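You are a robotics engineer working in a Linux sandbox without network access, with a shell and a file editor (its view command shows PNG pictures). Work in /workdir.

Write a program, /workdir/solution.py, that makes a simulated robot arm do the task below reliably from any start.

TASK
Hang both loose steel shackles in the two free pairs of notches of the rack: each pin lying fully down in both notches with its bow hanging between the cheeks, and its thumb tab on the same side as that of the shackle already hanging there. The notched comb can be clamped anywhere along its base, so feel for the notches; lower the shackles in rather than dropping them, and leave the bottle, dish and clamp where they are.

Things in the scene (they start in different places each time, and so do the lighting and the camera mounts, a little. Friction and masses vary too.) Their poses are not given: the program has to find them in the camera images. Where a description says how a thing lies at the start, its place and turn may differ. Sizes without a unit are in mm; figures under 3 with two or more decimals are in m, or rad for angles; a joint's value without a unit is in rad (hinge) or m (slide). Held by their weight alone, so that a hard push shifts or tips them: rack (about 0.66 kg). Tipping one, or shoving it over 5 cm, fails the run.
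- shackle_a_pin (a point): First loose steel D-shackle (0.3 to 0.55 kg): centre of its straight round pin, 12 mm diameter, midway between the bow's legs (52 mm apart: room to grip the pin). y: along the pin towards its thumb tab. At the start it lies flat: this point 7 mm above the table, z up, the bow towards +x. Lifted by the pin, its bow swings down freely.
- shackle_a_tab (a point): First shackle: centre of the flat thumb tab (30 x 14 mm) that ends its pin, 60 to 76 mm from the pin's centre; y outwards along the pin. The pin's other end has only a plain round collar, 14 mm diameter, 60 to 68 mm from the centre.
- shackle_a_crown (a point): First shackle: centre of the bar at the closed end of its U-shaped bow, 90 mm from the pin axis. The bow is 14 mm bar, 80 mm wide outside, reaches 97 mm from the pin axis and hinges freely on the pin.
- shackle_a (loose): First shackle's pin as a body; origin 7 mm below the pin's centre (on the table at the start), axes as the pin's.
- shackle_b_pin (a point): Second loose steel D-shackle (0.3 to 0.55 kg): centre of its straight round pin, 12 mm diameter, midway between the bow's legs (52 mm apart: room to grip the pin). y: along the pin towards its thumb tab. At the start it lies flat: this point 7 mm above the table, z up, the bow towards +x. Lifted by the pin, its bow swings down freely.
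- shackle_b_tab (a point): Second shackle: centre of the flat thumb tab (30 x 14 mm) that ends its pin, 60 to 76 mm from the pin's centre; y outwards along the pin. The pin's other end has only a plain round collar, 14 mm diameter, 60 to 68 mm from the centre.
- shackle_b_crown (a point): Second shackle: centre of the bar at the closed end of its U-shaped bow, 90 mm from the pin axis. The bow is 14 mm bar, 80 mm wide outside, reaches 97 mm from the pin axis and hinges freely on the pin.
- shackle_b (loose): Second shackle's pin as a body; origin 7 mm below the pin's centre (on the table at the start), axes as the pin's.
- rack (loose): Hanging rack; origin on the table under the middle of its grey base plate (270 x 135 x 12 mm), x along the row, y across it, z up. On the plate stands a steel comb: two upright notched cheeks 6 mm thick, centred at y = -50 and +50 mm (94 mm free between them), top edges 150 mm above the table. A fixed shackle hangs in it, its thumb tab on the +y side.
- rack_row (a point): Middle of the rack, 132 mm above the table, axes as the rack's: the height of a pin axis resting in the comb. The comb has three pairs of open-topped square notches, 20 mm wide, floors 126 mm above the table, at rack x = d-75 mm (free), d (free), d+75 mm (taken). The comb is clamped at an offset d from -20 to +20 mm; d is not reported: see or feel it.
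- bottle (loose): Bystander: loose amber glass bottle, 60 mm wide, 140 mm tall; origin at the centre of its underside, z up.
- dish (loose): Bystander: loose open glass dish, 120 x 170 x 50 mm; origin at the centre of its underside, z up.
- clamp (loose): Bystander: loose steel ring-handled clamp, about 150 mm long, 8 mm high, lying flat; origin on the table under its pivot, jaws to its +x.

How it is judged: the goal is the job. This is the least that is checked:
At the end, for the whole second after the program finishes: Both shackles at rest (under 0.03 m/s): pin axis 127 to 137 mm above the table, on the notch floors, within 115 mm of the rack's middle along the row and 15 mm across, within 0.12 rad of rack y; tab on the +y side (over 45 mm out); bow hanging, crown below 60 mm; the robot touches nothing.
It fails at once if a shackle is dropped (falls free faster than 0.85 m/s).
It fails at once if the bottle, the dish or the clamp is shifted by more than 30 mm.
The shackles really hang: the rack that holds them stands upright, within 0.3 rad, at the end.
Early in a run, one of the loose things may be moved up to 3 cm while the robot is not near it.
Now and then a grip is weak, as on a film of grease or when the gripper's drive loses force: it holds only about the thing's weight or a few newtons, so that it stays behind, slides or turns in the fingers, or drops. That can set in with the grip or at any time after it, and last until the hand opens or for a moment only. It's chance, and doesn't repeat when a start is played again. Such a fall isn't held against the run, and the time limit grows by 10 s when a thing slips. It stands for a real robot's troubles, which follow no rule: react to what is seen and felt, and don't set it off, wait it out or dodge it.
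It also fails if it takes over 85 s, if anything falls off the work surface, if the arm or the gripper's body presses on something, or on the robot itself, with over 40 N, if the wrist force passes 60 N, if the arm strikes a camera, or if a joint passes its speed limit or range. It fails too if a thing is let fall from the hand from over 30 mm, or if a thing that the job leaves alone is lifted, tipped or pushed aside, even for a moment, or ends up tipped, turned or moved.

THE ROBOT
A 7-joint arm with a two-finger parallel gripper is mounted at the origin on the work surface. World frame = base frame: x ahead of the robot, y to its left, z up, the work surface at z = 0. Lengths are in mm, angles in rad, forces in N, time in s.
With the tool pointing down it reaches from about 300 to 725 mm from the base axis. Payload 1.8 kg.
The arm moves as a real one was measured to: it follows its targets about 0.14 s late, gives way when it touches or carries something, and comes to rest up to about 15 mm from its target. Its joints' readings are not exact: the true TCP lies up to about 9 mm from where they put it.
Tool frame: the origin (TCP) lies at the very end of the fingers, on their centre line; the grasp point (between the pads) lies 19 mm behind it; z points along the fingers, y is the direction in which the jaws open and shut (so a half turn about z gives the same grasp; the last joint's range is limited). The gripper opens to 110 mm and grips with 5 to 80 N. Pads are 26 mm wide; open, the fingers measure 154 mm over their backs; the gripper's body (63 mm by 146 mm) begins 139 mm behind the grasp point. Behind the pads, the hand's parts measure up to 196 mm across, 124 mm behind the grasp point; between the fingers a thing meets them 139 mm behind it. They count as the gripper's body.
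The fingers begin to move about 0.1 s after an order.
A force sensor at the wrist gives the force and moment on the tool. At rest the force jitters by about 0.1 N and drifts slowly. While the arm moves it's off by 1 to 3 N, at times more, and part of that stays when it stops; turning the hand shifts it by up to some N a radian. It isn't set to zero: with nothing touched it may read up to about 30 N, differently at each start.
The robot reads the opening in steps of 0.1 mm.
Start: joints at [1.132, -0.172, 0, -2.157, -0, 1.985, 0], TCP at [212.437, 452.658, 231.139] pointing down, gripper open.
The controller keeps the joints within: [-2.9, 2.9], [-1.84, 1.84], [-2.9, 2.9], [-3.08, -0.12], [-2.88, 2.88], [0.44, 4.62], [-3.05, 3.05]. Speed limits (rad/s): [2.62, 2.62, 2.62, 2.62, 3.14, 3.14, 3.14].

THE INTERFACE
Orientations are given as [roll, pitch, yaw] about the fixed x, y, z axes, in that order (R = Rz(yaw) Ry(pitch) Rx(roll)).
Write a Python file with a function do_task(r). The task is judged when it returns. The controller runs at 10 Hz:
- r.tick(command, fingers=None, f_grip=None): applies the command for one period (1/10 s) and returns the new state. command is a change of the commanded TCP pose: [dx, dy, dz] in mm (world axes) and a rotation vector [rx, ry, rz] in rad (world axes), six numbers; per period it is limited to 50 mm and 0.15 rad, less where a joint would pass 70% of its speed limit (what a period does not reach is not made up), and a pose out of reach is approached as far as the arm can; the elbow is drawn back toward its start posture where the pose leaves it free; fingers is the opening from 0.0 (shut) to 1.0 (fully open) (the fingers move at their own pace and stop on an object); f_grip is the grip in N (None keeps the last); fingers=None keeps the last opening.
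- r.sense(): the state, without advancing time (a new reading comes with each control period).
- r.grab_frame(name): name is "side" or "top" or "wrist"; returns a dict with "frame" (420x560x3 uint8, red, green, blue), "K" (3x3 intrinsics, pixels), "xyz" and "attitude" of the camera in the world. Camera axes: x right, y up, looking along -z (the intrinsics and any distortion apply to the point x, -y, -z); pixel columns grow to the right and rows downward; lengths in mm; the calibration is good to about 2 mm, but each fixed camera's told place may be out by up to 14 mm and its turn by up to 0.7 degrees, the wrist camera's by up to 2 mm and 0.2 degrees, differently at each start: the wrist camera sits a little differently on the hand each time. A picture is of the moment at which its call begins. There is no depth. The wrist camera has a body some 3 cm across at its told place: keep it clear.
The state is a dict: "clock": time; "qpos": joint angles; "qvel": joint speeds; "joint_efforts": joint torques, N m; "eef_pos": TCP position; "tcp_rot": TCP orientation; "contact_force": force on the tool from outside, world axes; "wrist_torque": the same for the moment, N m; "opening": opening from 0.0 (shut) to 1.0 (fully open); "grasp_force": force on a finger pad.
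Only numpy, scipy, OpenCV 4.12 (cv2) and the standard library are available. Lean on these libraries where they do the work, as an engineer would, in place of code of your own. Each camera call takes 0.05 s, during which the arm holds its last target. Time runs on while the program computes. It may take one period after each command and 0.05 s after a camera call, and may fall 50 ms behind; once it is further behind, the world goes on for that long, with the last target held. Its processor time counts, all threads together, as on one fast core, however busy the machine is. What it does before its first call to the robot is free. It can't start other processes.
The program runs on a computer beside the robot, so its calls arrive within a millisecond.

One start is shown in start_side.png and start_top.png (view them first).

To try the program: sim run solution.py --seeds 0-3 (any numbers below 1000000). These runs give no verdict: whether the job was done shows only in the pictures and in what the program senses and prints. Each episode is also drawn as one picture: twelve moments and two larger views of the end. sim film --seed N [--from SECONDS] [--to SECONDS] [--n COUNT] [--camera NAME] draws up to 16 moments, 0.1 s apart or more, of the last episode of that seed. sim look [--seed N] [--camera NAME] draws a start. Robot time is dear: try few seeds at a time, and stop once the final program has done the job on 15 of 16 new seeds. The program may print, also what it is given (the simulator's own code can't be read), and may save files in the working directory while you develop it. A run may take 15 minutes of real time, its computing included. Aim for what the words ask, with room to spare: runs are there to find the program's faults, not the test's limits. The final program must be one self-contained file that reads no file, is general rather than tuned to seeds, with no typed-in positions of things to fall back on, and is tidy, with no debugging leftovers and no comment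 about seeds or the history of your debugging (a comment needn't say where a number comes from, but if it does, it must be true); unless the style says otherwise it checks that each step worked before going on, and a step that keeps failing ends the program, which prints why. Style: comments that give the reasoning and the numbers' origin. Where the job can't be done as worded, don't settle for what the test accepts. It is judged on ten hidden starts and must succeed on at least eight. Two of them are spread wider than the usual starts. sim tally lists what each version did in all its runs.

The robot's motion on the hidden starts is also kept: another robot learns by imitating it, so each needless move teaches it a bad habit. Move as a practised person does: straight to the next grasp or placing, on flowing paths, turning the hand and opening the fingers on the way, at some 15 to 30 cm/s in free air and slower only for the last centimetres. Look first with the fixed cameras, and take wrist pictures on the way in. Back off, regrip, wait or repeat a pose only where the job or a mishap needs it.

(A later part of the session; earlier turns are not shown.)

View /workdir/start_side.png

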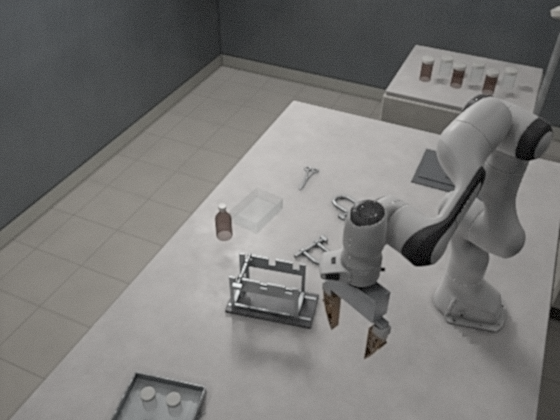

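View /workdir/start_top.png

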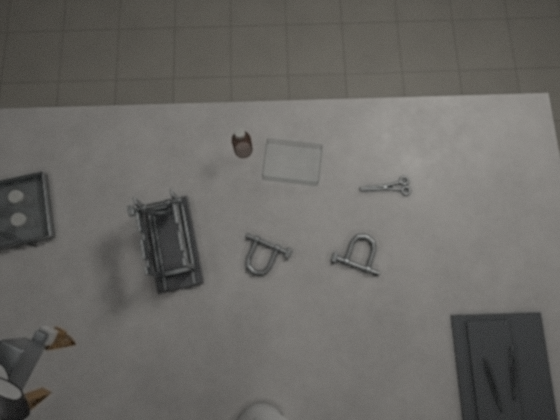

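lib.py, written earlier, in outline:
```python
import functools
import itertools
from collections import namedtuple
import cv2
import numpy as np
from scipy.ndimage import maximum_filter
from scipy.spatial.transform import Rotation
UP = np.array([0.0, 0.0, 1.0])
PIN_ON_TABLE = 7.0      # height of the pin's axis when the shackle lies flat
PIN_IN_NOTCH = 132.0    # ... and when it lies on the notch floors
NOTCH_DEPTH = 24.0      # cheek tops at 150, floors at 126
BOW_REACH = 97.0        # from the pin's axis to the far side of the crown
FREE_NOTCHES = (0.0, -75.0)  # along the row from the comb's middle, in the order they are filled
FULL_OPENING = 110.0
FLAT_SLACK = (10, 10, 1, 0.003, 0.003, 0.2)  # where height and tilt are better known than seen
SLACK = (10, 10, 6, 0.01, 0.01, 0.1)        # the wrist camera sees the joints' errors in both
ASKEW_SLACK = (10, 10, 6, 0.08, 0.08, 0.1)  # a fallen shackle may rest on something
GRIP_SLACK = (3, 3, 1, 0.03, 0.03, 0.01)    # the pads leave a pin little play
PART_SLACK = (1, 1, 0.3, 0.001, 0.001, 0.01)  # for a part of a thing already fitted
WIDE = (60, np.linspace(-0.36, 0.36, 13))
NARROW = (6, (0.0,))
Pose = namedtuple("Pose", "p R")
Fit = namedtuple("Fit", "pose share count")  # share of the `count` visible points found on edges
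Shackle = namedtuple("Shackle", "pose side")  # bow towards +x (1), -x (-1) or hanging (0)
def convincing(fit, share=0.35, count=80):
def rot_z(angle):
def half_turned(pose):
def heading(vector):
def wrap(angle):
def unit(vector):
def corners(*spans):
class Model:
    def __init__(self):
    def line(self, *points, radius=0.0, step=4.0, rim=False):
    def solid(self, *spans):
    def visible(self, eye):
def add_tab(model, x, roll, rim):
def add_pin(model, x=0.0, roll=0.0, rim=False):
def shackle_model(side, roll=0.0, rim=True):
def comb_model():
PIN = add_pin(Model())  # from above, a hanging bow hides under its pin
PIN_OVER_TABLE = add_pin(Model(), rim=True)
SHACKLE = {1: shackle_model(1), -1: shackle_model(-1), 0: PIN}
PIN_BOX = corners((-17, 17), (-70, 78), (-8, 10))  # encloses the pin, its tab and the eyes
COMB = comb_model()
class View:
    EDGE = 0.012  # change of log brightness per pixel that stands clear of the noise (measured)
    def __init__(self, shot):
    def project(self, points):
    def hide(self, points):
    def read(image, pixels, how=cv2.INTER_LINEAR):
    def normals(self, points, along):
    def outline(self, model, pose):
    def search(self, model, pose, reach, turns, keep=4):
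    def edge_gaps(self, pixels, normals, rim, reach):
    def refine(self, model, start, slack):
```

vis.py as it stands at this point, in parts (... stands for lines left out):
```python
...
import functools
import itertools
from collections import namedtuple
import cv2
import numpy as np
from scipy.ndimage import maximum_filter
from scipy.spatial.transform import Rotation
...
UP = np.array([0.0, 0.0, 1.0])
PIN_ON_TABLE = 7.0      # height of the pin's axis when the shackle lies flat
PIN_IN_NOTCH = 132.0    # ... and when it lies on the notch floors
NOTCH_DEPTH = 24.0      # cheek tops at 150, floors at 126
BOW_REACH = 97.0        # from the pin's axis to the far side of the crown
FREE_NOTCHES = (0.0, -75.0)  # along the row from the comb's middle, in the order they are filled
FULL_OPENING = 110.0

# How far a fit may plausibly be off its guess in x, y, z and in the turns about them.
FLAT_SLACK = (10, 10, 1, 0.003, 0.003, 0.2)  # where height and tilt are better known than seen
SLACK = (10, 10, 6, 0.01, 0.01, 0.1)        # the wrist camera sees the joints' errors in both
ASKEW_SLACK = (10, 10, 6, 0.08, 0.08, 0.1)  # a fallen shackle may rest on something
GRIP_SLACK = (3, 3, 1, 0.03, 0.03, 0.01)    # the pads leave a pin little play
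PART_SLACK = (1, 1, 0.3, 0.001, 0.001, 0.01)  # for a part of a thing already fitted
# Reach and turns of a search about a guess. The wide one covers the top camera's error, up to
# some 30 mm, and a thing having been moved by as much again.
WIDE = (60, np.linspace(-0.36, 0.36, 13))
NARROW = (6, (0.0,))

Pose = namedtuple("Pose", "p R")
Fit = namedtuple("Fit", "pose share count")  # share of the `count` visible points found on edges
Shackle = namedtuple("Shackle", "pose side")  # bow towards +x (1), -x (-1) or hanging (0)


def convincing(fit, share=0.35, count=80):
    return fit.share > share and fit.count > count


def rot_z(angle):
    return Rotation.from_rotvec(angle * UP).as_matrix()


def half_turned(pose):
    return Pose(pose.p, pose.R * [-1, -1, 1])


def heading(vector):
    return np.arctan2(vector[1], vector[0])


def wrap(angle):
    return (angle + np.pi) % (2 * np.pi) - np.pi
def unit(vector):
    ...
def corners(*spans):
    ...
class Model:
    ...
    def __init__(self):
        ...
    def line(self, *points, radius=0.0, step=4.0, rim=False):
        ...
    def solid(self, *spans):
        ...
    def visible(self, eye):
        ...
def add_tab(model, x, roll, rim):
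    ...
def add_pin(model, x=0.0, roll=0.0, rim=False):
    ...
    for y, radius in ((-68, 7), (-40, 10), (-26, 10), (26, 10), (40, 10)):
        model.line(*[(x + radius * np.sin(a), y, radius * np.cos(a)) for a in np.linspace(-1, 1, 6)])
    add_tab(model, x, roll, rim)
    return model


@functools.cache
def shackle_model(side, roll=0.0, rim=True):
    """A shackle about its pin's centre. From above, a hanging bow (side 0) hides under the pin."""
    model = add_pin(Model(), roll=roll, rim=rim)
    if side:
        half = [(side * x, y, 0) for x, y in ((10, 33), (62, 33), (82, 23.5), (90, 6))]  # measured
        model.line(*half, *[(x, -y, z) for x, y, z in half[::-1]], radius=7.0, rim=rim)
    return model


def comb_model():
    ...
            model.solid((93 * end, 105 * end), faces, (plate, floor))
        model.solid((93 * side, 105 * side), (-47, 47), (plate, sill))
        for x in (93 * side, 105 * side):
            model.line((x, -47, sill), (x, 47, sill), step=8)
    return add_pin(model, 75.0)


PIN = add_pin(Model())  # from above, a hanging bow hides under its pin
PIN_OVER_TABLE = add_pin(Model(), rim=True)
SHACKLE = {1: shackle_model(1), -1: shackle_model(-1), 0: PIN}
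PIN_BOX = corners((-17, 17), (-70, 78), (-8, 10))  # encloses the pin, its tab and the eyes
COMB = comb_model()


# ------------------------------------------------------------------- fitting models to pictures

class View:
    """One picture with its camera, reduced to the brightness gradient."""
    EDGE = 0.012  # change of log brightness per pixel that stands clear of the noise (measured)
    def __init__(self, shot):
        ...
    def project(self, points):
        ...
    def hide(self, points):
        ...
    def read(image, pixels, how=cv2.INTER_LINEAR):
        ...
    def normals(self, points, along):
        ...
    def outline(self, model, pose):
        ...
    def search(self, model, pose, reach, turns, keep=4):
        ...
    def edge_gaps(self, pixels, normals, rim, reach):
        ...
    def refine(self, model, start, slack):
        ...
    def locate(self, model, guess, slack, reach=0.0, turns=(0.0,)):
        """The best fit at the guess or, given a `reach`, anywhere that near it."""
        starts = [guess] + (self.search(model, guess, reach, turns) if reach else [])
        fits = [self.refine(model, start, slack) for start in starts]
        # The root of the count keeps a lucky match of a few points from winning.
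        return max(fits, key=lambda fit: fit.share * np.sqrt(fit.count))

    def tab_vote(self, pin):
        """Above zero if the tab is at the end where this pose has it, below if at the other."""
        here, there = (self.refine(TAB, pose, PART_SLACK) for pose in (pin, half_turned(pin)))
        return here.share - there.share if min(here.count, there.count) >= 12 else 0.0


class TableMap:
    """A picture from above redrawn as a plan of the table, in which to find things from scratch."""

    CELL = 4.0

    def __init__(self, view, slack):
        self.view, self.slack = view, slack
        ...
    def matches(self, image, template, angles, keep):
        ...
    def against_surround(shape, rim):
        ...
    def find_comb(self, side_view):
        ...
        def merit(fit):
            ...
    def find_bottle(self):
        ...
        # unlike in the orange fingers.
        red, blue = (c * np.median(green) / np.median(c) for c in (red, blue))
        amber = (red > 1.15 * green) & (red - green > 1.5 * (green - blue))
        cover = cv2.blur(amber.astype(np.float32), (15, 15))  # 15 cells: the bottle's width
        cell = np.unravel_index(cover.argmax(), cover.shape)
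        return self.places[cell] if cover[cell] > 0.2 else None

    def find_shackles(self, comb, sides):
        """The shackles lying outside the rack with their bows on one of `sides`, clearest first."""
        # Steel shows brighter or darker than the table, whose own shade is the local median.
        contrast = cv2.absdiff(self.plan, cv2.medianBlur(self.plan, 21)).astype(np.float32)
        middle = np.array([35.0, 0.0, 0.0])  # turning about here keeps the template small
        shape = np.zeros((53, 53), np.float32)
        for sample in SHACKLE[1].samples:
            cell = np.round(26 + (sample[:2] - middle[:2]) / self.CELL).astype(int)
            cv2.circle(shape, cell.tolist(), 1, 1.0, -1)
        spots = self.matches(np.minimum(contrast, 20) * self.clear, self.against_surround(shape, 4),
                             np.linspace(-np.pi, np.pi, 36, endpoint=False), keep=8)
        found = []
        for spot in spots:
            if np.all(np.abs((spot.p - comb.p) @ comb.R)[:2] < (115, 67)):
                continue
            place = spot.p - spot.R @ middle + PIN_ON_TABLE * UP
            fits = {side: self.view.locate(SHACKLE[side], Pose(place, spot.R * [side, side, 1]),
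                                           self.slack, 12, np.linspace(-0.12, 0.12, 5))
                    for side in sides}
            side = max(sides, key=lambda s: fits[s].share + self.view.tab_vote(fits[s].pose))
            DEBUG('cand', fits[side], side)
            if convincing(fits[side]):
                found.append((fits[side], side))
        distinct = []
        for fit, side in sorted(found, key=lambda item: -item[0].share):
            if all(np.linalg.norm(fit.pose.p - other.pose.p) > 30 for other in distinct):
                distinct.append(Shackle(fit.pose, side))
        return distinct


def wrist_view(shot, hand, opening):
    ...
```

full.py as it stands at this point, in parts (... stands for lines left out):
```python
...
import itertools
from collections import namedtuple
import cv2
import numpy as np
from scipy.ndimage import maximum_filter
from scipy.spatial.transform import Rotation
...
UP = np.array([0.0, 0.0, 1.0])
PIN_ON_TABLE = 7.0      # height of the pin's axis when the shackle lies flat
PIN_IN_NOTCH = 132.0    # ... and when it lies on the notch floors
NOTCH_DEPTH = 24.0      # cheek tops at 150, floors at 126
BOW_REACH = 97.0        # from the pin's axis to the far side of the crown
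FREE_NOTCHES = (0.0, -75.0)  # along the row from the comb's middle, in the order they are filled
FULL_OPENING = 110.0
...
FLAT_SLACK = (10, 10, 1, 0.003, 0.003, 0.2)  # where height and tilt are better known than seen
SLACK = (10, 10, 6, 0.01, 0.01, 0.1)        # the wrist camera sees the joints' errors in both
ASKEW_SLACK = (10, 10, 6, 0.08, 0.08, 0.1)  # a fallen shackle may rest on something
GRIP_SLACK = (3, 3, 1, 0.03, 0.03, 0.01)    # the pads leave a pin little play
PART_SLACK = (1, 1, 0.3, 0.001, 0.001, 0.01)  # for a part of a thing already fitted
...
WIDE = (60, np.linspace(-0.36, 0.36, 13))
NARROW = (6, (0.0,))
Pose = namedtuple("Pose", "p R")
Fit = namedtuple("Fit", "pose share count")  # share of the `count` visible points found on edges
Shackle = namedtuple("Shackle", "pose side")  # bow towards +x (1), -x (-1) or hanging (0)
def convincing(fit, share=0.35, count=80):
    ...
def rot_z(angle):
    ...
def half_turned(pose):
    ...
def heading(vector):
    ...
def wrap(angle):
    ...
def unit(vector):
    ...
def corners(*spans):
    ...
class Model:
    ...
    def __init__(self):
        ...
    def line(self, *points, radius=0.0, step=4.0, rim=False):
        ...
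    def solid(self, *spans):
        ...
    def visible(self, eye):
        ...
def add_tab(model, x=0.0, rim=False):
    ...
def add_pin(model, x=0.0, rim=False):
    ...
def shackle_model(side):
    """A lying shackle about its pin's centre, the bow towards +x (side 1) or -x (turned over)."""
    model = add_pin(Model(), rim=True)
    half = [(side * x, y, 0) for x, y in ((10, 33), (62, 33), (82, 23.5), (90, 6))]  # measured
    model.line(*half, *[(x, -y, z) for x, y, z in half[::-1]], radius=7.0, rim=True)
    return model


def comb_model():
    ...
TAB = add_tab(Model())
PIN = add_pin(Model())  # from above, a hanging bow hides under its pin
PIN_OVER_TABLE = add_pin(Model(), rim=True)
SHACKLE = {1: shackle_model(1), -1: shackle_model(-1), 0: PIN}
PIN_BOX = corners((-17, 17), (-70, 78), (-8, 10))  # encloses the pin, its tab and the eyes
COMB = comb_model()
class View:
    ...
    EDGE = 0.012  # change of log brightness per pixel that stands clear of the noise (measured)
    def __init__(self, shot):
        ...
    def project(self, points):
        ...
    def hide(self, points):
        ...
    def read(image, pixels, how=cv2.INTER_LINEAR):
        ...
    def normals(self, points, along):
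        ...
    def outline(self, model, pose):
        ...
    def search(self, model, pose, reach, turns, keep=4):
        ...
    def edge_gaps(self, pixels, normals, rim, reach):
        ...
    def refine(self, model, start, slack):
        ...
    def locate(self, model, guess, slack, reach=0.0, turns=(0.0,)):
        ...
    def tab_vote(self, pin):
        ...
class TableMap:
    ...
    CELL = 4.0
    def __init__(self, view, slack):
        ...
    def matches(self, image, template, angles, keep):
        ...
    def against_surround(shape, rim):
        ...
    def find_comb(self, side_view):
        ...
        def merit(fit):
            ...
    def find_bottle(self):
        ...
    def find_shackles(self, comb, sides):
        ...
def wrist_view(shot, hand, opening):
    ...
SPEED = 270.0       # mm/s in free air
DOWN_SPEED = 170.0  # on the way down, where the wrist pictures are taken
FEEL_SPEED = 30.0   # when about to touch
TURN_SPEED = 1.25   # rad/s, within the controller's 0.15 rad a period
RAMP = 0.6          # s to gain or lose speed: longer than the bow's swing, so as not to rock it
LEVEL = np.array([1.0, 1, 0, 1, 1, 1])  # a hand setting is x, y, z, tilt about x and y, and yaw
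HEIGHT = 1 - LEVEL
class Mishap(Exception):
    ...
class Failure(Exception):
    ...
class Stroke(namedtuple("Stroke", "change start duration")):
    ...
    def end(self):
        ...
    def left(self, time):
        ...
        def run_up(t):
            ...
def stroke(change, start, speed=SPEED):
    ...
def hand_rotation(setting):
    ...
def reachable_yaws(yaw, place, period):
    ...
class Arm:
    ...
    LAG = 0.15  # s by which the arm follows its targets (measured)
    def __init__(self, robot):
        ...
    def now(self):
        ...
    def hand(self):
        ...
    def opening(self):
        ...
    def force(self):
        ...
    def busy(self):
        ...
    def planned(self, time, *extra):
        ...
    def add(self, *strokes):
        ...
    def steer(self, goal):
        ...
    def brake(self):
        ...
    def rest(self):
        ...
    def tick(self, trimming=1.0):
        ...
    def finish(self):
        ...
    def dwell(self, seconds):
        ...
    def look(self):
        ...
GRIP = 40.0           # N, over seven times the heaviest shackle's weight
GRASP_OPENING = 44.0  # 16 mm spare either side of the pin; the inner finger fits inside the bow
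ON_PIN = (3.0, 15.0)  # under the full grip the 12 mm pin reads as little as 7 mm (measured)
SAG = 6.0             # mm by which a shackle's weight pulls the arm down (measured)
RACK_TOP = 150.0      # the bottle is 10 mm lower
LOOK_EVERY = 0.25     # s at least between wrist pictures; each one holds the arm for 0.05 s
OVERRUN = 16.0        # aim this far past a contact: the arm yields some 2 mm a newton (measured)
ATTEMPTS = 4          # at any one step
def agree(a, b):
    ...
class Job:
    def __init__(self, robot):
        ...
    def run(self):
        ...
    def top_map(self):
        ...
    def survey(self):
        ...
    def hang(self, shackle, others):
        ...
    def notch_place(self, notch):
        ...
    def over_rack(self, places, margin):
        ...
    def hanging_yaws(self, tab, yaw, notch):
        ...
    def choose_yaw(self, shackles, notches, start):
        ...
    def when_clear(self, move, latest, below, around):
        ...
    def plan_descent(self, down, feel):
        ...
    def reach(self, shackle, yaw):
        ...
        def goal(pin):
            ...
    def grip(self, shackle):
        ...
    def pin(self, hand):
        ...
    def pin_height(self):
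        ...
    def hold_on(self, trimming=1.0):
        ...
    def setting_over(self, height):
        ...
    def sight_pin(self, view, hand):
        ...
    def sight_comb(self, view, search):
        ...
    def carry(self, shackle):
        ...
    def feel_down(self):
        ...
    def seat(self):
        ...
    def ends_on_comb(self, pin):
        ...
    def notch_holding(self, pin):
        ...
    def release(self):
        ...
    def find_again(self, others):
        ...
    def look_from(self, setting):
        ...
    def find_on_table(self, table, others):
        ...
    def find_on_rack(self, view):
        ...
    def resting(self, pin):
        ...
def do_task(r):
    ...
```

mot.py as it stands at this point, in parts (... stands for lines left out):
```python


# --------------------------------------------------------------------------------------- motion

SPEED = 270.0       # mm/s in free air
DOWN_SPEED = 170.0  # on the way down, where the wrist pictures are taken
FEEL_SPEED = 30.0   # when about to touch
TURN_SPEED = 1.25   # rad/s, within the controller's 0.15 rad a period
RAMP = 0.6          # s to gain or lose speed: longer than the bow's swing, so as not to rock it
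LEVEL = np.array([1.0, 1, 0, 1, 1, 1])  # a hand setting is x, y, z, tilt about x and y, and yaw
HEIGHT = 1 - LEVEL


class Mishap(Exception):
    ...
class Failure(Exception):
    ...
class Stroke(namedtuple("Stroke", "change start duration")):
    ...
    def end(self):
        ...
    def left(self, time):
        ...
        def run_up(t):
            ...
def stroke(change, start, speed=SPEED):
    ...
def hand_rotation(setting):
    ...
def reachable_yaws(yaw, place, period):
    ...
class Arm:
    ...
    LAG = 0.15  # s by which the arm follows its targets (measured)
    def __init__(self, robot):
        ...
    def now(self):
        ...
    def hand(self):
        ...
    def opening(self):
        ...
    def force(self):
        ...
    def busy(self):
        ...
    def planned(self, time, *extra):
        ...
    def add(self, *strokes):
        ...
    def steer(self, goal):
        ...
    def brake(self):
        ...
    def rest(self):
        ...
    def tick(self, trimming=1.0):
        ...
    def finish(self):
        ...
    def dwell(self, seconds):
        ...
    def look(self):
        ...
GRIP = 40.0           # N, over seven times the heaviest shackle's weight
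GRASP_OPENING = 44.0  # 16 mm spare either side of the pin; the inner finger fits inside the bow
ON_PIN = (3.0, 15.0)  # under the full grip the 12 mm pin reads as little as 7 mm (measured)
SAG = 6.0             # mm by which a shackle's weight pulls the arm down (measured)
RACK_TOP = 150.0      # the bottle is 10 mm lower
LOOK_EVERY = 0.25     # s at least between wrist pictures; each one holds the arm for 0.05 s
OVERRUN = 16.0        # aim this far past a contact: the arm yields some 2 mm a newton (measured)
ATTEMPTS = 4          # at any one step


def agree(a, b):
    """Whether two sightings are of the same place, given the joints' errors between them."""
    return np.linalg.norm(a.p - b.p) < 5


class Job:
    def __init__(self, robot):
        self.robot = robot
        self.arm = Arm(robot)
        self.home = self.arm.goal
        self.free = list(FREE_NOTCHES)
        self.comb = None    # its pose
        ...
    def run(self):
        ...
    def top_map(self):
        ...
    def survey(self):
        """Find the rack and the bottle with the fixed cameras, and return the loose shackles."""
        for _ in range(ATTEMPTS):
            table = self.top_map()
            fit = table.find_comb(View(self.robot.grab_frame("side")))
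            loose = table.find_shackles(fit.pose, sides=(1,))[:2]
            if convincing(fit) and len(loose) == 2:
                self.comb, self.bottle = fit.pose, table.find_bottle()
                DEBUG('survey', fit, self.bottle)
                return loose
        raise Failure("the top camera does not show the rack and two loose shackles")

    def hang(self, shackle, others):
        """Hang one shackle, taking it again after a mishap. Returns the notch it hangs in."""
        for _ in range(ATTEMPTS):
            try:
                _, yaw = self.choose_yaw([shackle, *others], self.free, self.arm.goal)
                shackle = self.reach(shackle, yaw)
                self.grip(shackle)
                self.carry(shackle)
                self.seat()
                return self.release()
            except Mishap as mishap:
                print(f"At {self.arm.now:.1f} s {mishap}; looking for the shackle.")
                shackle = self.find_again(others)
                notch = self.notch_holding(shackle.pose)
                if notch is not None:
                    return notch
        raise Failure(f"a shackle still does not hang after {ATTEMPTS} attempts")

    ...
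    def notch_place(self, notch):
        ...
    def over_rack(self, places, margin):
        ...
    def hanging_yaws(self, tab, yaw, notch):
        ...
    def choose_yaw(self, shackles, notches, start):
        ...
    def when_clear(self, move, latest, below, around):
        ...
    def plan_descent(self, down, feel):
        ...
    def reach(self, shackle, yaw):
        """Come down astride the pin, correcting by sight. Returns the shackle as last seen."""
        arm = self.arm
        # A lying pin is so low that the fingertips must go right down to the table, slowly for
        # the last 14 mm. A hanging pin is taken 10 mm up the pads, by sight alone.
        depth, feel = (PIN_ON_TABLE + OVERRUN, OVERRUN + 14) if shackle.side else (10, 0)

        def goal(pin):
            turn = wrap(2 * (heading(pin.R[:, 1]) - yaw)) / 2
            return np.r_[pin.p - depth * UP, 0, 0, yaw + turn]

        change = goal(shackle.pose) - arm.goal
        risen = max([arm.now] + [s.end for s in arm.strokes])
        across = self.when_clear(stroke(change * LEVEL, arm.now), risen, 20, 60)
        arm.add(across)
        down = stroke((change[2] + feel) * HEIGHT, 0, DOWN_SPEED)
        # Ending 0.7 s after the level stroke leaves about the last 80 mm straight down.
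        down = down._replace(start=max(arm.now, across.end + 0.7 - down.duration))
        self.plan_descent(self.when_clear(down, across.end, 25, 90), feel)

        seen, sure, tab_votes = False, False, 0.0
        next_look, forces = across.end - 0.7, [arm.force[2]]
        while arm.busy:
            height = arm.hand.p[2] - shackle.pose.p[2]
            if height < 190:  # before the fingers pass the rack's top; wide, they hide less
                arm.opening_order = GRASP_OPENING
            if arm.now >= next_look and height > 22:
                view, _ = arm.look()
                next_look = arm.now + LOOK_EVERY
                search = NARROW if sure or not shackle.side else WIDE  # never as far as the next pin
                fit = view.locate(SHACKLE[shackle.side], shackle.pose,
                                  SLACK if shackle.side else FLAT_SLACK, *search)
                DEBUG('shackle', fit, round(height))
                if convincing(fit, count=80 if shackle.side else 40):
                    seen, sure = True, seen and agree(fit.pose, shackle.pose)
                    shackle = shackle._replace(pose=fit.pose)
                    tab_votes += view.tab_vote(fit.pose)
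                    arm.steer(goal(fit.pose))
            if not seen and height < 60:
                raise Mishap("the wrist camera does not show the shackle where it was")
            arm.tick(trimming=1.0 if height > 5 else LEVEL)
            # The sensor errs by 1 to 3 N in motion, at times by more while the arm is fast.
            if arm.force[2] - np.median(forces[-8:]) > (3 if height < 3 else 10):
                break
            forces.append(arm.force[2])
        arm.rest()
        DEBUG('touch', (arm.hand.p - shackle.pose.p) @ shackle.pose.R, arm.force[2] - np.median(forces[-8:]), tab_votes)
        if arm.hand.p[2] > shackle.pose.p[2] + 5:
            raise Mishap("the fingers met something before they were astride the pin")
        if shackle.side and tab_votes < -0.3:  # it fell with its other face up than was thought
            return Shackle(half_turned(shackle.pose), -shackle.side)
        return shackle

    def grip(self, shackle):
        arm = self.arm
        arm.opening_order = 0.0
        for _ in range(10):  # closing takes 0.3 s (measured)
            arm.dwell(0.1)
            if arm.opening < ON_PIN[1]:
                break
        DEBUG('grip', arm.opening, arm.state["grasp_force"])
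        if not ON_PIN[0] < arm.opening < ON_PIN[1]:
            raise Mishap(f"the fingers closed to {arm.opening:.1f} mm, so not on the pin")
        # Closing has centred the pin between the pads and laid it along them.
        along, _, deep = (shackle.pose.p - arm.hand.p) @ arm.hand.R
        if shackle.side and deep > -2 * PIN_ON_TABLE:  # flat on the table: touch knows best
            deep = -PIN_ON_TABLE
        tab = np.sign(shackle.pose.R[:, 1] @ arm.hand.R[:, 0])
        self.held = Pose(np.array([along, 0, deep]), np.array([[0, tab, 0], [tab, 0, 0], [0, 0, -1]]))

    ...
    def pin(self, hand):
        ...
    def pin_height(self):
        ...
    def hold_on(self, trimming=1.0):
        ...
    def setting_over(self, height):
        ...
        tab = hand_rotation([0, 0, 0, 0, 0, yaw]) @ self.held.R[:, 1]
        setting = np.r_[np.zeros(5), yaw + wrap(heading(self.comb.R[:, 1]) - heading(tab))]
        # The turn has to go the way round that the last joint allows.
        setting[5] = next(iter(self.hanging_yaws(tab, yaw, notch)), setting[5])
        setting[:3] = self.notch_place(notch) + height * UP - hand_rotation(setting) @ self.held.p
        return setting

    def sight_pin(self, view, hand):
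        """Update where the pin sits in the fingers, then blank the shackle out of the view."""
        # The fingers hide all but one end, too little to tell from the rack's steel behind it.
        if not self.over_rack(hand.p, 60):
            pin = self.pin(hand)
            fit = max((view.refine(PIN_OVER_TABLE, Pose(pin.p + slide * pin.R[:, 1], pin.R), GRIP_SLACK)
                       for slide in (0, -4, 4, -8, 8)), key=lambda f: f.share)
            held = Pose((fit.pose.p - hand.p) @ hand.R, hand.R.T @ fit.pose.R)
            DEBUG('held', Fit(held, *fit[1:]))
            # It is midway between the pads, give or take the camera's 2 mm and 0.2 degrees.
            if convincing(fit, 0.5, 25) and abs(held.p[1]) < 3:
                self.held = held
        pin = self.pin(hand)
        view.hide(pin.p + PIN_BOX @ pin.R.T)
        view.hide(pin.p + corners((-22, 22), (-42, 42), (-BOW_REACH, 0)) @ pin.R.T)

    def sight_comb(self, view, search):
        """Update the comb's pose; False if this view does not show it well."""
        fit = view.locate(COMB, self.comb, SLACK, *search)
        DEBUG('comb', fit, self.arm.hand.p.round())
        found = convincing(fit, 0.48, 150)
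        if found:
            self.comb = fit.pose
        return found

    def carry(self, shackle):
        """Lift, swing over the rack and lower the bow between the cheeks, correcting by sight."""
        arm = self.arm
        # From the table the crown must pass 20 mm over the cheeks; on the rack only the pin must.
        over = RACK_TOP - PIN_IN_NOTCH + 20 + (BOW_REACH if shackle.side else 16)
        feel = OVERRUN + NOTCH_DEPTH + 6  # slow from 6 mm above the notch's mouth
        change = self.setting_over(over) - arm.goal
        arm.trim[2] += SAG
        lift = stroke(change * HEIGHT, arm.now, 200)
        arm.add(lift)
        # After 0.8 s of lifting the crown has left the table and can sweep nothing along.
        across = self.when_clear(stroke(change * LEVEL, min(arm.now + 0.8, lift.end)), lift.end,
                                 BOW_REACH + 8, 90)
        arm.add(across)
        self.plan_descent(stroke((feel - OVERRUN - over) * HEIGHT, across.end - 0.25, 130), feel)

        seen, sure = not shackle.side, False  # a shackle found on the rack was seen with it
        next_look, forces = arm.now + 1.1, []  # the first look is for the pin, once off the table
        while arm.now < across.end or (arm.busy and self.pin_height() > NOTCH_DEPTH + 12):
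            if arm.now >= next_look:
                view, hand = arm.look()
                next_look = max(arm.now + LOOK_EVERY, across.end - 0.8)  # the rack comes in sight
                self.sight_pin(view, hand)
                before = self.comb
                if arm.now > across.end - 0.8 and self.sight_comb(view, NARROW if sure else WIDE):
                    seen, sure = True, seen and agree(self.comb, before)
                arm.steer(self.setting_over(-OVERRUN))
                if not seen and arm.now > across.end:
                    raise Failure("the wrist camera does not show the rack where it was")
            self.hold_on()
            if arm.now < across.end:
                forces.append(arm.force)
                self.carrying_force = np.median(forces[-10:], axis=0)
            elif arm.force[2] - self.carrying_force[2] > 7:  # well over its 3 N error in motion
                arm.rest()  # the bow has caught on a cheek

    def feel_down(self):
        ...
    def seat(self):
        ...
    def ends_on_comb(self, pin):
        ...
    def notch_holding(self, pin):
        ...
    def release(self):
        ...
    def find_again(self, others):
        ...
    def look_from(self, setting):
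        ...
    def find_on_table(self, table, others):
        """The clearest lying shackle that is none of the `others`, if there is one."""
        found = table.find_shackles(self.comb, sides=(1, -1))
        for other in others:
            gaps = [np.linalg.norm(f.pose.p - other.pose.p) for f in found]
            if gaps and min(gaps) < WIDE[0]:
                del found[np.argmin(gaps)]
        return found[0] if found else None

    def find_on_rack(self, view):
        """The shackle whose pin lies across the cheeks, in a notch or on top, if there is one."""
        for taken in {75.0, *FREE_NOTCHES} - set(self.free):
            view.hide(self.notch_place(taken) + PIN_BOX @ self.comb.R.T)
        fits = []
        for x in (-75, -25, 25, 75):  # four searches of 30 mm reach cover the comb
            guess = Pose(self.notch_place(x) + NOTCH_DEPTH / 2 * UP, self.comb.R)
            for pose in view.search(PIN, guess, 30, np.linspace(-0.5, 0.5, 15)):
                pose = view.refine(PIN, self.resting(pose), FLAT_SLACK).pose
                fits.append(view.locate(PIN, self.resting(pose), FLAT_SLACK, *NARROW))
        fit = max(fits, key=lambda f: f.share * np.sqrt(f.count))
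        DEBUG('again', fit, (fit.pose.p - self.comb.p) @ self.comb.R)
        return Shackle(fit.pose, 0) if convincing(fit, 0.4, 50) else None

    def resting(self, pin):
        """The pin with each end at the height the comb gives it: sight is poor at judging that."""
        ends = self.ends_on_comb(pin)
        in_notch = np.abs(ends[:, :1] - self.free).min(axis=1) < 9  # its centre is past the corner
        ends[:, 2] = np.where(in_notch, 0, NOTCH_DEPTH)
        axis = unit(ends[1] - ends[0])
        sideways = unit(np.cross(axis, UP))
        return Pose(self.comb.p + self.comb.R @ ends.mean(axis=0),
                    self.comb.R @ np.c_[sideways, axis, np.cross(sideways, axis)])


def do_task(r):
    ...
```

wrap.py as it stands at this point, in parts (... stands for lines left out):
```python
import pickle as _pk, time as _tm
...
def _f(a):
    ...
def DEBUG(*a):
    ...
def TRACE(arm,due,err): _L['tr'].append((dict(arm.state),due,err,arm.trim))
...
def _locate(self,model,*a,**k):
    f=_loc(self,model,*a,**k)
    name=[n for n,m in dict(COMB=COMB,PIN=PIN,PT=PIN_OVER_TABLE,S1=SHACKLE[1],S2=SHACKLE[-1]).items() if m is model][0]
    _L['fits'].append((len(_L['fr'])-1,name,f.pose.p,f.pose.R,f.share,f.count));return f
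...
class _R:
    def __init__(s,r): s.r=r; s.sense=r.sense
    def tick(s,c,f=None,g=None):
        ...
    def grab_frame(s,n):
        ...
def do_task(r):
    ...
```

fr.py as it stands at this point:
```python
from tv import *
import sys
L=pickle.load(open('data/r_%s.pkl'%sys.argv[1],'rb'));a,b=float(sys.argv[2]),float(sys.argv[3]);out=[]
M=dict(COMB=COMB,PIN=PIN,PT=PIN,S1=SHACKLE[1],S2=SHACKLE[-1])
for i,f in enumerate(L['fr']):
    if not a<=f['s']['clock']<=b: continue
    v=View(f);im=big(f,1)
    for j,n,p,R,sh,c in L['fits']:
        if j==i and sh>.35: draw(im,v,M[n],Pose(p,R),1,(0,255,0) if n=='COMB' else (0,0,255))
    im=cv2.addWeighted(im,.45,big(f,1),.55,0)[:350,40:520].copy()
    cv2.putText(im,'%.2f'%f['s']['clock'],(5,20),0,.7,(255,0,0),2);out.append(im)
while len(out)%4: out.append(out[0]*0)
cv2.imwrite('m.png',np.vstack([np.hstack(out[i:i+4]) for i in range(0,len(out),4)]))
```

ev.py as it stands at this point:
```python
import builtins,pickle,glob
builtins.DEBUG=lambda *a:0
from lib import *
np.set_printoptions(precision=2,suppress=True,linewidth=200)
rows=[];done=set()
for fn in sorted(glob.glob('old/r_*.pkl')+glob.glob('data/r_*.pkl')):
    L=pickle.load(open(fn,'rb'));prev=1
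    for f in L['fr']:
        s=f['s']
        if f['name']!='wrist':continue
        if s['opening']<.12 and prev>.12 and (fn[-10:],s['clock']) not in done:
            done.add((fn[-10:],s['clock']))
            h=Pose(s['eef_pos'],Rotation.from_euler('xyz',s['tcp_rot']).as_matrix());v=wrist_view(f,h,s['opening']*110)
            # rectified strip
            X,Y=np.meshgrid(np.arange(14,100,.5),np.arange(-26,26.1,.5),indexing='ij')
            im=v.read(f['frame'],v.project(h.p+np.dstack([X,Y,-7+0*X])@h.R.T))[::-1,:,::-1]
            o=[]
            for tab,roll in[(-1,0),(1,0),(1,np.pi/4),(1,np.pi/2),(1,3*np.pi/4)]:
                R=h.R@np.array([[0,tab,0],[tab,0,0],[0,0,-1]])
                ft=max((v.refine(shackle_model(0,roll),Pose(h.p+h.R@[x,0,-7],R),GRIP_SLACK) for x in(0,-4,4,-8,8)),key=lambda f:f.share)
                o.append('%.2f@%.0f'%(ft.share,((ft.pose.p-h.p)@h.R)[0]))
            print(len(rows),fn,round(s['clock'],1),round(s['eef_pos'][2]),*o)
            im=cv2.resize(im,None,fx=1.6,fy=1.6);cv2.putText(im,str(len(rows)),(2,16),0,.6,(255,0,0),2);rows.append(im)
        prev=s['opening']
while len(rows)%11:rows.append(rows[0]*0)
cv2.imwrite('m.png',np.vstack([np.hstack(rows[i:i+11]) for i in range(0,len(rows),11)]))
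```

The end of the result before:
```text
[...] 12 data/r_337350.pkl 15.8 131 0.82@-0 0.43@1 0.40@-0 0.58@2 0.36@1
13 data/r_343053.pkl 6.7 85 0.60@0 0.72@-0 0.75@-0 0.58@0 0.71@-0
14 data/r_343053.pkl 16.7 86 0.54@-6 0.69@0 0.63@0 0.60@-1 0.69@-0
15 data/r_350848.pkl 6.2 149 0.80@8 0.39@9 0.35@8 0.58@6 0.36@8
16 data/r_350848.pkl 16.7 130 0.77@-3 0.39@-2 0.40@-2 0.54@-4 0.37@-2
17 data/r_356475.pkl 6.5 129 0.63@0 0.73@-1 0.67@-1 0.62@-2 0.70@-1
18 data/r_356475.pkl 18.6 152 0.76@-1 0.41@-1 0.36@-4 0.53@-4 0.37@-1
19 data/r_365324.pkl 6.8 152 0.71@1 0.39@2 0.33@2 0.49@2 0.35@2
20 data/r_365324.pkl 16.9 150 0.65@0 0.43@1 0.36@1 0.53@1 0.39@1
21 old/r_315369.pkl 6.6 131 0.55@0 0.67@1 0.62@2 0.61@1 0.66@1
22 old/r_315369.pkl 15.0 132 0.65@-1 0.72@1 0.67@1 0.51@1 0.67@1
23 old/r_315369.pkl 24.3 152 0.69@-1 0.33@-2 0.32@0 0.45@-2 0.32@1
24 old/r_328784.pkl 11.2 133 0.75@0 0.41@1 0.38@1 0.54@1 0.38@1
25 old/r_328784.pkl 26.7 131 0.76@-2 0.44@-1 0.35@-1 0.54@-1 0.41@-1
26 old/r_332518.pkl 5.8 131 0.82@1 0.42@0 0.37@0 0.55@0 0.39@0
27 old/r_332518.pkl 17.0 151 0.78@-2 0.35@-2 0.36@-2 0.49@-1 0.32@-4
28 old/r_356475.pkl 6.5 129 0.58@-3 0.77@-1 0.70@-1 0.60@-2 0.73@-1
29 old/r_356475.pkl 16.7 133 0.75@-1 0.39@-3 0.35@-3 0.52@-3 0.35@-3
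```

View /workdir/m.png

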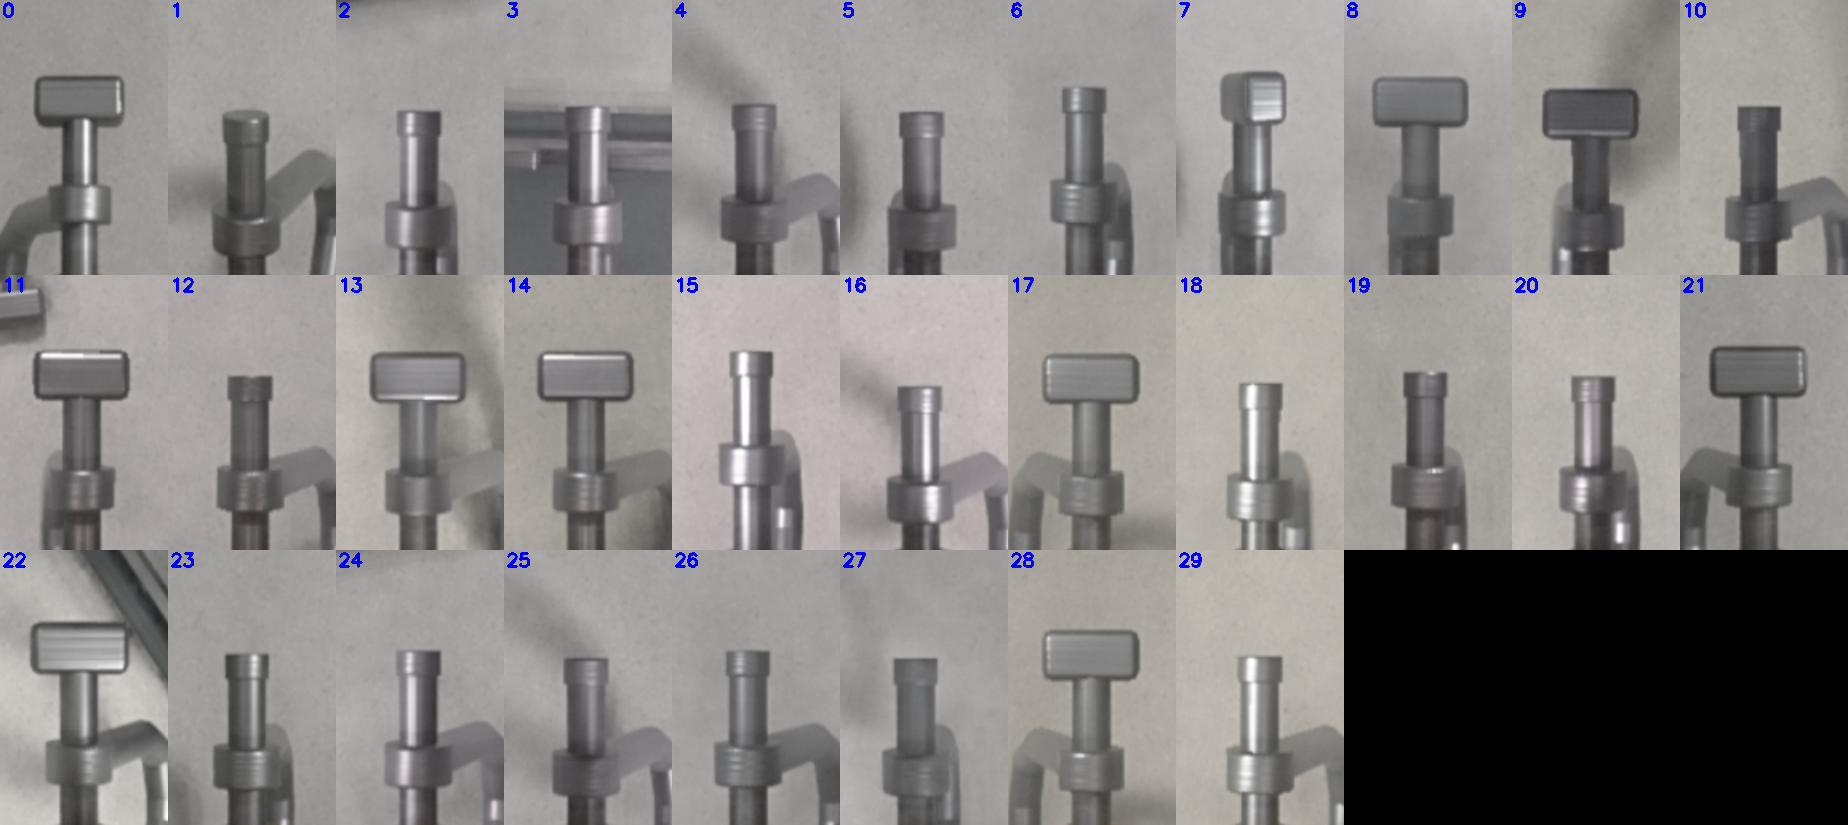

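```bash
cd /workdir; python3 - <<'E'
def rep(a,b):
    global s
    assert a in s,a
    s=s.replace(a,b)
s=open('vis.py').read()
a=s.index("    def tab_vote");b=s.index("class TableMap")
s=s[:a]+'''    def gripped_pin(self, hand, deep):
        """Measure the end of a gripped pin that shows beyond the fingers, against the table.

        Returns its centre's x and y in the tool frame, and 1 if that end is the tab, -1 if it is
        the collar, 0 if unclear; or None if the pin does not show. A tab on edge, as after a
        fall, is no wider than the collar, so the ends are told apart by their length.
        """
        x, y = np.arange(20, 100, 0.5), np.arange(-14, 14.1, 0.5)
        strip = corners(x, y, [deep]).reshape(len(x), len(y), 3)
        light = self.read(self.light, self.project(hand.p + strip @ hand.R.T))
        outward, sideways = np.gradient(cv2.GaussianBlur(light, (0, 0), 1.0), 0.5)

        def face(low, high):
            """For each x, the step from steel to table between these two y."""
            return outward[:, (y > low) & (y < high)].mean(axis=1)

        # The bare shaft, radius 6, lies midway between the pads, give or take the camera's error.
        flanks = np.median(sideways[(x > 44) & (x < 58)], axis=0)
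        options = y[np.abs(y) <= 3]
        middle = options[np.argmax(np.interp(options + 6, y, flanks)
                                   - np.interp(options - 6, y, flanks))]
        # The eye's outer face, 40 mm from the centre, stands out on both sides of the shaft.
        shoulders = np.minimum(face(middle - 9.5, middle - 7), face(middle + 7, middle + 9.5))
        shoulders *= np.abs(x - 40) < 13  # the pads' play between the legs
        beyond = x - x[shoulders.argmax()]
        collar, tab = (face(middle - 4, middle + 4)[np.abs(beyond - length) < 3.5].max()
                       for length in (68 - 40, 76 - 40))
        DEBUG('held', x[shoulders.argmax()] - 40, middle, np.array([shoulders.max(), collar, tab]) * 100)
        if min(shoulders.max(), max(collar, tab)) < 2 * self.EDGE:
            return None
        return x[shoulders.argmax()] - 40, middle, int(tab > 1.5 * collar) - int(collar > 1.5 * tab)


'''+s[b:]
rep("GRIP_SLACK = (3, 3, 1, 0.03, 0.03, 0.01)    # the pads leave a pin little play\n","")
rep('''Shackle = namedtuple("Shackle", "pose side")  # bow towards +x (1), -x (-1) or hanging (0)''','''# The bow lies towards +x (side 1) or -x (-1), or hangs (0); the tab is flat (roll 0) or on edge.
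Shackle = namedtuple("Shackle", "pose side roll")
TAB_ROLLS = (0.0, np.pi / 2)''')
a=s.index("PIN = add_pin(Model())");b=s.index("PIN_BOX =")
s=s[:a]+"PIN = shackle_model(0, 0.0)\n"+s[b:]
rep("def shackle_model(side, roll=0.0, rim=True):","def shackle_model(side, roll):")
rep("roll=roll, rim=rim)\n","roll=roll, rim=side != 0)  # the rack is as dark as the pin\n")
rep("radius=7.0, rim=rim)","radius=7.0, rim=True)")
rep('''comb, sides):
        """The shackles lying outside the rack with their bows on one of `sides`, clearest first."""''','''comb, sides, rolls):
        """The shackles lying outside the rack in one of the given ways, clearest first."""''')
rep("SHACKLE[1].samples","shackle_model(1, 0.0).samples")
a=s.index("            fits = {side: self.view");b=s.index("        return distinct")
s=s[:a]+'''            fits = [(self.view.locate(shackle_model(side, roll), Pose(place, spot.R * [side, side, 1]),
                                      self.slack, 12, np.linspace(-0.12, 0.12, 5)), side, roll)
                    for side in sides for roll in rolls]
            DEBUG('cand', fits[0][0], [round(f[0].share, 2) for f in fits])
            found += [item for item in fits if convincing(item[0])]
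        distinct = []
        for fit, side, roll in sorted(found, key=lambda item: -item[0].share):
            if all(np.linalg.norm(fit.pose.p - other.pose.p) > 30 for other in distinct):
                distinct.append(Shackle(fit.pose, side, roll))
'''+s[b:]
rep('''def half_turned(pose):
    return Pose(pose.p, pose.R * [-1, -1, 1])


''','')
rep("keep=8)","keep=6)")
open('vis.py','w').write(s)

s=open('mot.py').read()
rep("sides=(1,))[:2]","sides=(1,), rolls=(0.0,))[:2]  # as laid out")
rep("sides=(1, -1))","sides=(1, -1), rolls=TAB_ROLLS)")
rep("the last 14 mm","the last 17 mm");rep("OVERRUN + 14","OVERRUN + 17")
rep("seen, sure, tab_votes = False, False, 0.0\n        next_look, forces = across","seen, sure, next_look, forces = False, False, across")
rep("SHACKLE[shackle.side]","shackle_model(shackle.side, shackle.roll)")
rep("convincing(fit, count=80 if shackle.side else 40)","convincing(fit, 0.3 if fit.count > 150 else 0.35, 80 if shackle.side else 40)")
rep("                    tab_votes += view.tab_vote(fit.pose)\n","")
rep(", tab_votes)",")")
rep('''        if arm.hand.p[2] > shackle.pose.p[2] + 5:
''','''        if arm.hand.p[2] > shackle.pose.p[2] + 10:  # a hard shadow can put the fit 7 mm too low
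''')
rep("(3 if height < 3 else 10)","(3 if height < 4 else 10)")
rep('''        if shackle.side and tab_votes < -0.3:  # it fell with its other face up than was thought
            return Shackle(half_turned(shackle.pose), -shackle.side)
''','')
rep('''        self.held = Pose(np.array([along, 0, deep]), np.array([[0, tab, 0], [tab, 0, 0], [0, 0, -1]]))''','''        self.held = pose_in_hand((along, 0, deep), tab)''')
rep('''class Job:''','''def pose_in_hand(place, tab):
    """A pin lying along the pads, its tab towards the tool's +x (`tab` 1) or -x (-1)."""
    return Pose(np.array(place), np.array([[0, tab, 0], [tab, 0, 0], [0, 0, -1.0]]))


class Job:''')
a=s.index("    def sight_pin");b=s.index("    def sight_comb")
s=s[:a]+'''    def sight_pin(self, view, hand):
        """Update where the pin sits in the fingers, then blank the shackle out of the view.

        Returns 1 if the tab is seen at the tool's +x end, -1 if the collar is, else 0.
        """
        seen = None if self.over_rack(hand.p, 40) else view.gripped_pin(hand, self.held.p[2])
        if seen:
            self.held = self.held._replace(p=np.array([*seen[:2], self.held.p[2]]))
        pin = self.pin(hand)
        view.hide(pin.p + PIN_BOX @ pin.R.T)
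        view.hide(pin.p + BOW_BOX @ pin.R.T)
        return seen[2] if seen else 0

    def check_tab(self):
        """During the lift, see at which end the tab is: a fall may have turned the shackle."""
        arm, votes = self.arm, 0
        while arm.busy and abs(votes) < 2:
            self.hold_on()
            if arm.hand.p[2] > 60:  # well away from its own shadow
                votes += self.sight_pin(*arm.look())
        DEBUG('again votes', votes, self.held.R[0, 1])
        if votes:  # otherwise it stays as it looked on the table
            self.held = pose_in_hand(self.held.p, np.sign(votes))

'''+s[b:]
rep("def carry(self, shackle):","def carry(self, shackle, retaken):")
rep("        for _ in range(ATTEMPTS):\n            try:","        for attempt in range(ATTEMPTS):\n            try:")
rep("self.carry(shackle)","self.carry(shackle, retaken=attempt > 0)")
a=s.index("        change = self.setting_over(over)");b=s.index("        arm.add(across)\n        self.plan_descent(stroke((feel")
s=s[:a]+'''        arm.trim[2] += SAG
        lift = stroke((self.setting_over(over) - arm.goal) * HEIGHT, arm.now, LIFT_SPEED)
        arm.add(lift)
        if retaken and shackle.side:
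            self.check_tab()
        # After 0.8 s of lifting the crown has left the table and can sweep nothing along.
        across = stroke((self.setting_over(over) - arm.goal) * LEVEL,
                        max(arm.now, min(lift.start + 0.8, lift.end)))
        across = self.when_clear(across, lift.end, BOW_REACH + 8, 90)
'''+s[b:]
rep("across.end - 0.25, 130), feel)","across.end - 0.25, ENTER_SPEED),\n                          feel)")
rep("FEEL_SPEED = 30.0","LIFT_SPEED = 200.0  # overlaps the level travel\nENTER_SPEED = 130.0  # for the bow, with 7 mm to spare on either side between the cheeks\nFEEL_SPEED = 30.0")
rep("arm.now + 1.1, []","lift.start + 1.1, []")
a=s.index("        for x in (-75, -25, 25, 75)");b=s.index("    def resting")
s=s[:a]+'''        # Four searches of 30 mm reach cover the comb.
        for x, roll in itertools.product((-75, -25, 25, 75), TAB_ROLLS):
            model = shackle_model(0, roll)
            guess = Pose(self.notch_place(x) + NOTCH_DEPTH / 2 * UP, self.comb.R)
            for pose in view.search(model, guess, 30, np.linspace(-0.5, 0.5, 15), keep=3):
                pose = view.refine(model, self.resting(pose), FLAT_SLACK).pose
                fit = view.locate(model, self.resting(pose), FLAT_SLACK, *NARROW)
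                # Half a pin is easily matched by the rack's own bars, so ask for nearly all of it,
                # and for a place that leaves its bow between the cheeks.
                centred = abs(self.ends_on_comb(fit.pose)[:, 1].mean()) < 12
                if centred and convincing(fit, 0.41, 0.8 * len(model.samples)):
                    fits.append((fit, roll))
        if not fits:
            return None
        fit, roll = max(fits, key=lambda item: item[0].share)
        DEBUG('again', fit, (fit.pose.p - self.comb.p) @ self.comb.R, roll)
        return Shackle(fit.pose, 0, roll)

'''+s[b:]
open('mot.py','w').write(s)
s=open('vis.py').read()
rep("COMB = comb_model()","BOW_BOX = corners((-22, 22), (-42, 42), (-BOW_REACH, 0))  # the hanging bow, with room to swing\nCOMB = comb_model()")
open('vis.py','w').write(s)
s=open('wrap.py').read()
a=s.index("    name=[n");b=s.index("    _L['fits']")
s=s[:a]+"    name='COMB' if model is COMB else [(a,b) for a in(0,1,-1) for b in TAB_ROLLS if shackle_model(a,b) is model][0]\n"+s[b:]
open('wrap.py','w').write(s)
s=open('fr.py').read()
rep("M=dict(COMB=COMB,PIN=PIN,PT=PIN,S1=SHACKLE[1],S2=SHACKLE[-1])","M={(a,b):shackle_model(a,b) for a in(0,1,-1) for b in TAB_ROLLS};M['COMB']=COMB")
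open('fr.py','w').write(s)
E
cat vis.py mot.py > lib.py; cat > ev.py <<'E'
import builtins,pickle,glob
G=[];builtins.DEBUG=lambda *a:G.append(a)
from lib import *
np.set_printoptions(precision=1,suppress=True,linewidth=200)
done=set();print(len(PIN.samples))
def V(f):
    s=f['s'];h=Pose(s['eef_pos'],Rotation.from_euler('xyz',s['tcp_rot']).as_matrix());return wrist_view(f,h,s['opening']*110),h
for fn in sorted(glob.glob('old/r_*.pkl')+glob.glob('data/r_*.pkl')):
    L=pickle.load(open(fn,'rb'));prev=1
    for i,f in enumerate(L['fr']):
        s=f['s']
        if f['name']!='wrist':continue
        if s['opening']<.12 and prev>.12 and (fn[-10:],s['clock']) not in done:
            v,h=V(f);r=v.gripped_pin(h,-7);o=[len(done),*G[-1][1:],r and r[2]]
            g=L['fr'][i+1]
            if g['s']['opening']<.12: v,h=V(g);r=v.gripped_pin(h,-7);o+=['  next',*G[-1][1:],r and r[2]]
            print(*o);done.add((fn[-10:],s['clock']))
        prev=s['opening']
for fn in sorted(glob.glob('old/r_*.pkl'))+['data/r_328784.pkl','data/r_332518.pkl']:
    L=pickle.load(open(fn,'rb'))
    js=[(j,p,R) for j,n,p,R,sh,cn in L['fits'] if n=='COMB' and L['fr'][j]['name']=='wrist' and L['fr'][j]['s']['opening']>.3]
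    for j,p,R in js[:-1]:
        f=L['fr'][j];o=[]
        for free in([0.,-75.],[-75.]):
            J=Job.__new__(Job);J.comb=Pose(p,R);J.free=free;r=J.find_on_rack(V(f)[0]);a=G[-1];o+=['%.2f/%d'%(a[1].share,a[1].count),a[2],round(a[3],1)] if r else [None]
        G.clear();S=TableMap(V(f)[0],ASKEW_SLACK).find_shackles(J.comb,(1,-1),TAB_ROLLS)
        print(fn,round(f['s']['clock'],1),*o,[(k.side,round(k.roll,1)) for k in S],[[float(x) for x in g[2]] for g in G if max(g[2])>.3]);G.append(0)
E
python3 ev.py
```

```text
121
0 1.5 -1.0 [17.   1.3 35.1] 1   next 1.5 -1.0 [23.4  1.8 36.3] 1
1 3.0 -2.0 [3.7 0.5 0.6] None   next -8.5 -1.5 [ 6.6  9.7 19.4] 1
2 -4.0 -0.5 [ 7.9 18.6  0.2] -1   next -2.0 0.0 [ 7.9 18.6  0.1] -1
3 12.0 -0.5 [5.3 0.3 0.5] None
4 -2.5 -0.5 [ 4.3 17.8  2.2] -1
5 -5.0 -0.5 [10.9 27.7  0.8] -1   next -4.0 -1.0 [14.6 25.5  0.6] -1
6 3.0 -2.5 [ 9.6 13.2  0.3] -1
7 -0.5 -2.5 [ 7.8  2.2 29.8] 1   next -0.5 2.5 [15.1  1.4  6.2] 1
8 -1.5 -2.5 [ 9.2  4.1 22.8] 1   next -1.0 -2.5 [20.5  2.3 27.8] 1
9 -5.5 -1.5 [ 6.4  1.4 44.7] 1   next -4.5 -1.5 [23.2  1.9 24. ] 1
10 -2.5 -2.0 [13.2 38.2  0.6] -1   next -1.5 -1.0 [16.   7.4  0.6] -1
11 -1.0 -0.5 [12.7  3.2 38.1] 1   next -1.0 -0.5 [13.4  6.6 31.3] 1
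12 -1.0 -0.5 [12.5 30.4  0.5] -1   next -1.0 -0.5 [14.6 14.5  0.8] -1
13 -2.5 -0.5 [ 4.8  3.5 27.8] 1   next -1.0 -0.5 [17.2  1.1 29.7] 1
14 -1.5 -0.5 [ 9.5  1.4 22.1] 1   next -0.5 -0.5 [19.9  2.3 11. ] 1
15 7.0 -1.5 [16.1 13.3  0.6] -1   next 7.5 -1.0 [15.  20.3  0.7] -1
16 -4.5 -1.0 [ 7.3 18.2  0.5] -1   next -3.5 -1.0 [11.5 16.9  0.8] -1
17 -2.5 0.0 [ 2.9  3.  20. ] 1   next -1.5 0.0 [17.6 12.2 21.4] 1
18 -3.0 0.0 [ 5.9 14.   0.6] -1   next -3.5 0.5 [10.8 37.7  0.3] -1
19 0.0 -1.0 [ 9.6 17.5  0.8] -1   next 0.0 -1.0 [ 8.6 13.6  0.6] -1
20 -1.0 -1.0 [12.2 24.   0.2] -1   next -0.5 -1.0 [20.8 22.3  0.3] -1
21 0.0 -1.5 [ 8.8  3.  36.8] 1
22 2.0 -1.5 [ 1.9  6.8 46.2] None   next 0.5 -1.5 [35.7  3.9 21. ] 1
23 -1.5 -1.5 [ 8.  10.4  0.7] -1   next -2.5 -1.5 [14.5 13.3  0.4] -1
24 -0.5 -0.5 [ 6.2 16.8  0.4] -1   next -1.0 -0.5 [ 7.9 17.9  0.6] -1
25 -4.0 -0.5 [ 4.9 18.4  2.3] -1   next -2.5 -0.5 [17.5 17.3  0.4] -1
26 -1.0 -2.5 [10.7 15.9  0.7] -1   next -0.5 -2.5 [17.  25.9  1.4] -1
27 -3.0 -2.5 [ 4.  30.1 -0.2] -1   next -4.0 -2.5 [ 9.9 28.9  0. ] -1
28 -2.5 0.0 [ 3.6  1.8 21.4] 1   next -1.5 0.0 [16.1 10.5 25.5] 1
29 -2.5 0.0 [ 6.  13.4  0.4] -1   next -3.5 0.0 [10.6 37.1  0.1] -1
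old/r_315369.pkl 9.6 0.46/89 [-71.9   9.   -0.1] 1.6 0.46/89 [-71.9   9.   -0.1] 1.6 [(-1, 1.6), (1, 1.6)] [[0.67, 0.67, 0.61, 0.68], [0.5, 0.51, 0.5, 0.44], [0.31, 0.31, 0.32, 0.33]]
old/r_315369.pkl 19.7 0.53/119 [ 0.3  0.5 -0.3] 0.0 None [] []
old/r_328784.pkl 6.9 None None [(1, 1.6)] [[0.57, 0.57, 0.5, 0.55]]
old/r_328784.pkl 16.8 0.48/119 [ 2.3  5.2 -0.2] 0.0 None [] []
old/r_328784.pkl 20.6 0.50/119 [3.4 5.2 0. ] 0.0 None [] []
old/r_332518.pkl 11.1 0.60/119 [ 4.2 -0.4  0.3] 0.0 None [] []
old/r_336466.pkl 8.2 0.50/120 [ 3.8  2.9 -0. ] 0.0 0.44/98 [-72.7  -4.7   0. ] 0.0 [] [[0.26, 0.31, 0.26, 0.28]]
old/r_337350.pkl 11.3 0.58/119 [-2.5 -1.7  0. ] 0.0 None [] []
old/r_350848.pkl 12.0 0.61/119 [ 0.3 -0.8 -0.5] 0.0 None [] []
old/r_356475.pkl 11.9 0.59/119 [ 1.5 -1.3  0.1] 0.0 None [] [[0.31, 0.26, 0.25, 0.26]]
old/r_365324.pkl 12.4 0.61/119 [ 1.5 -0.7 -0.3] 0.0 None [] [[0.29, 0.31, 0.27, 0.3]]
data/r_328784.pkl 11.7 0.50/107 [-23.7   0.3  23.9] 1.6 0.51/90 [-23.7   0.4  23.9] 1.6 [] [[0.23, 0.24, 0.23, 0.33]]
data/r_328784.pkl 17.6 0.55/119 [ 1.1  0.3 -0.4] 0.0 None [] []
data/r_328784.pkl 24.6 None None [(1, 1.6)] [[0.41, 0.42, 0.38, 0.42]]
data/r_332518.pkl 8.3 None None [(1, 1.6)] [[0.57, 0.58, 0.52, 0.52]]
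data/r_332518.pkl 20.3 0.54/119 [-1.4  0.1 -0.2] 0.0 None [] []
```

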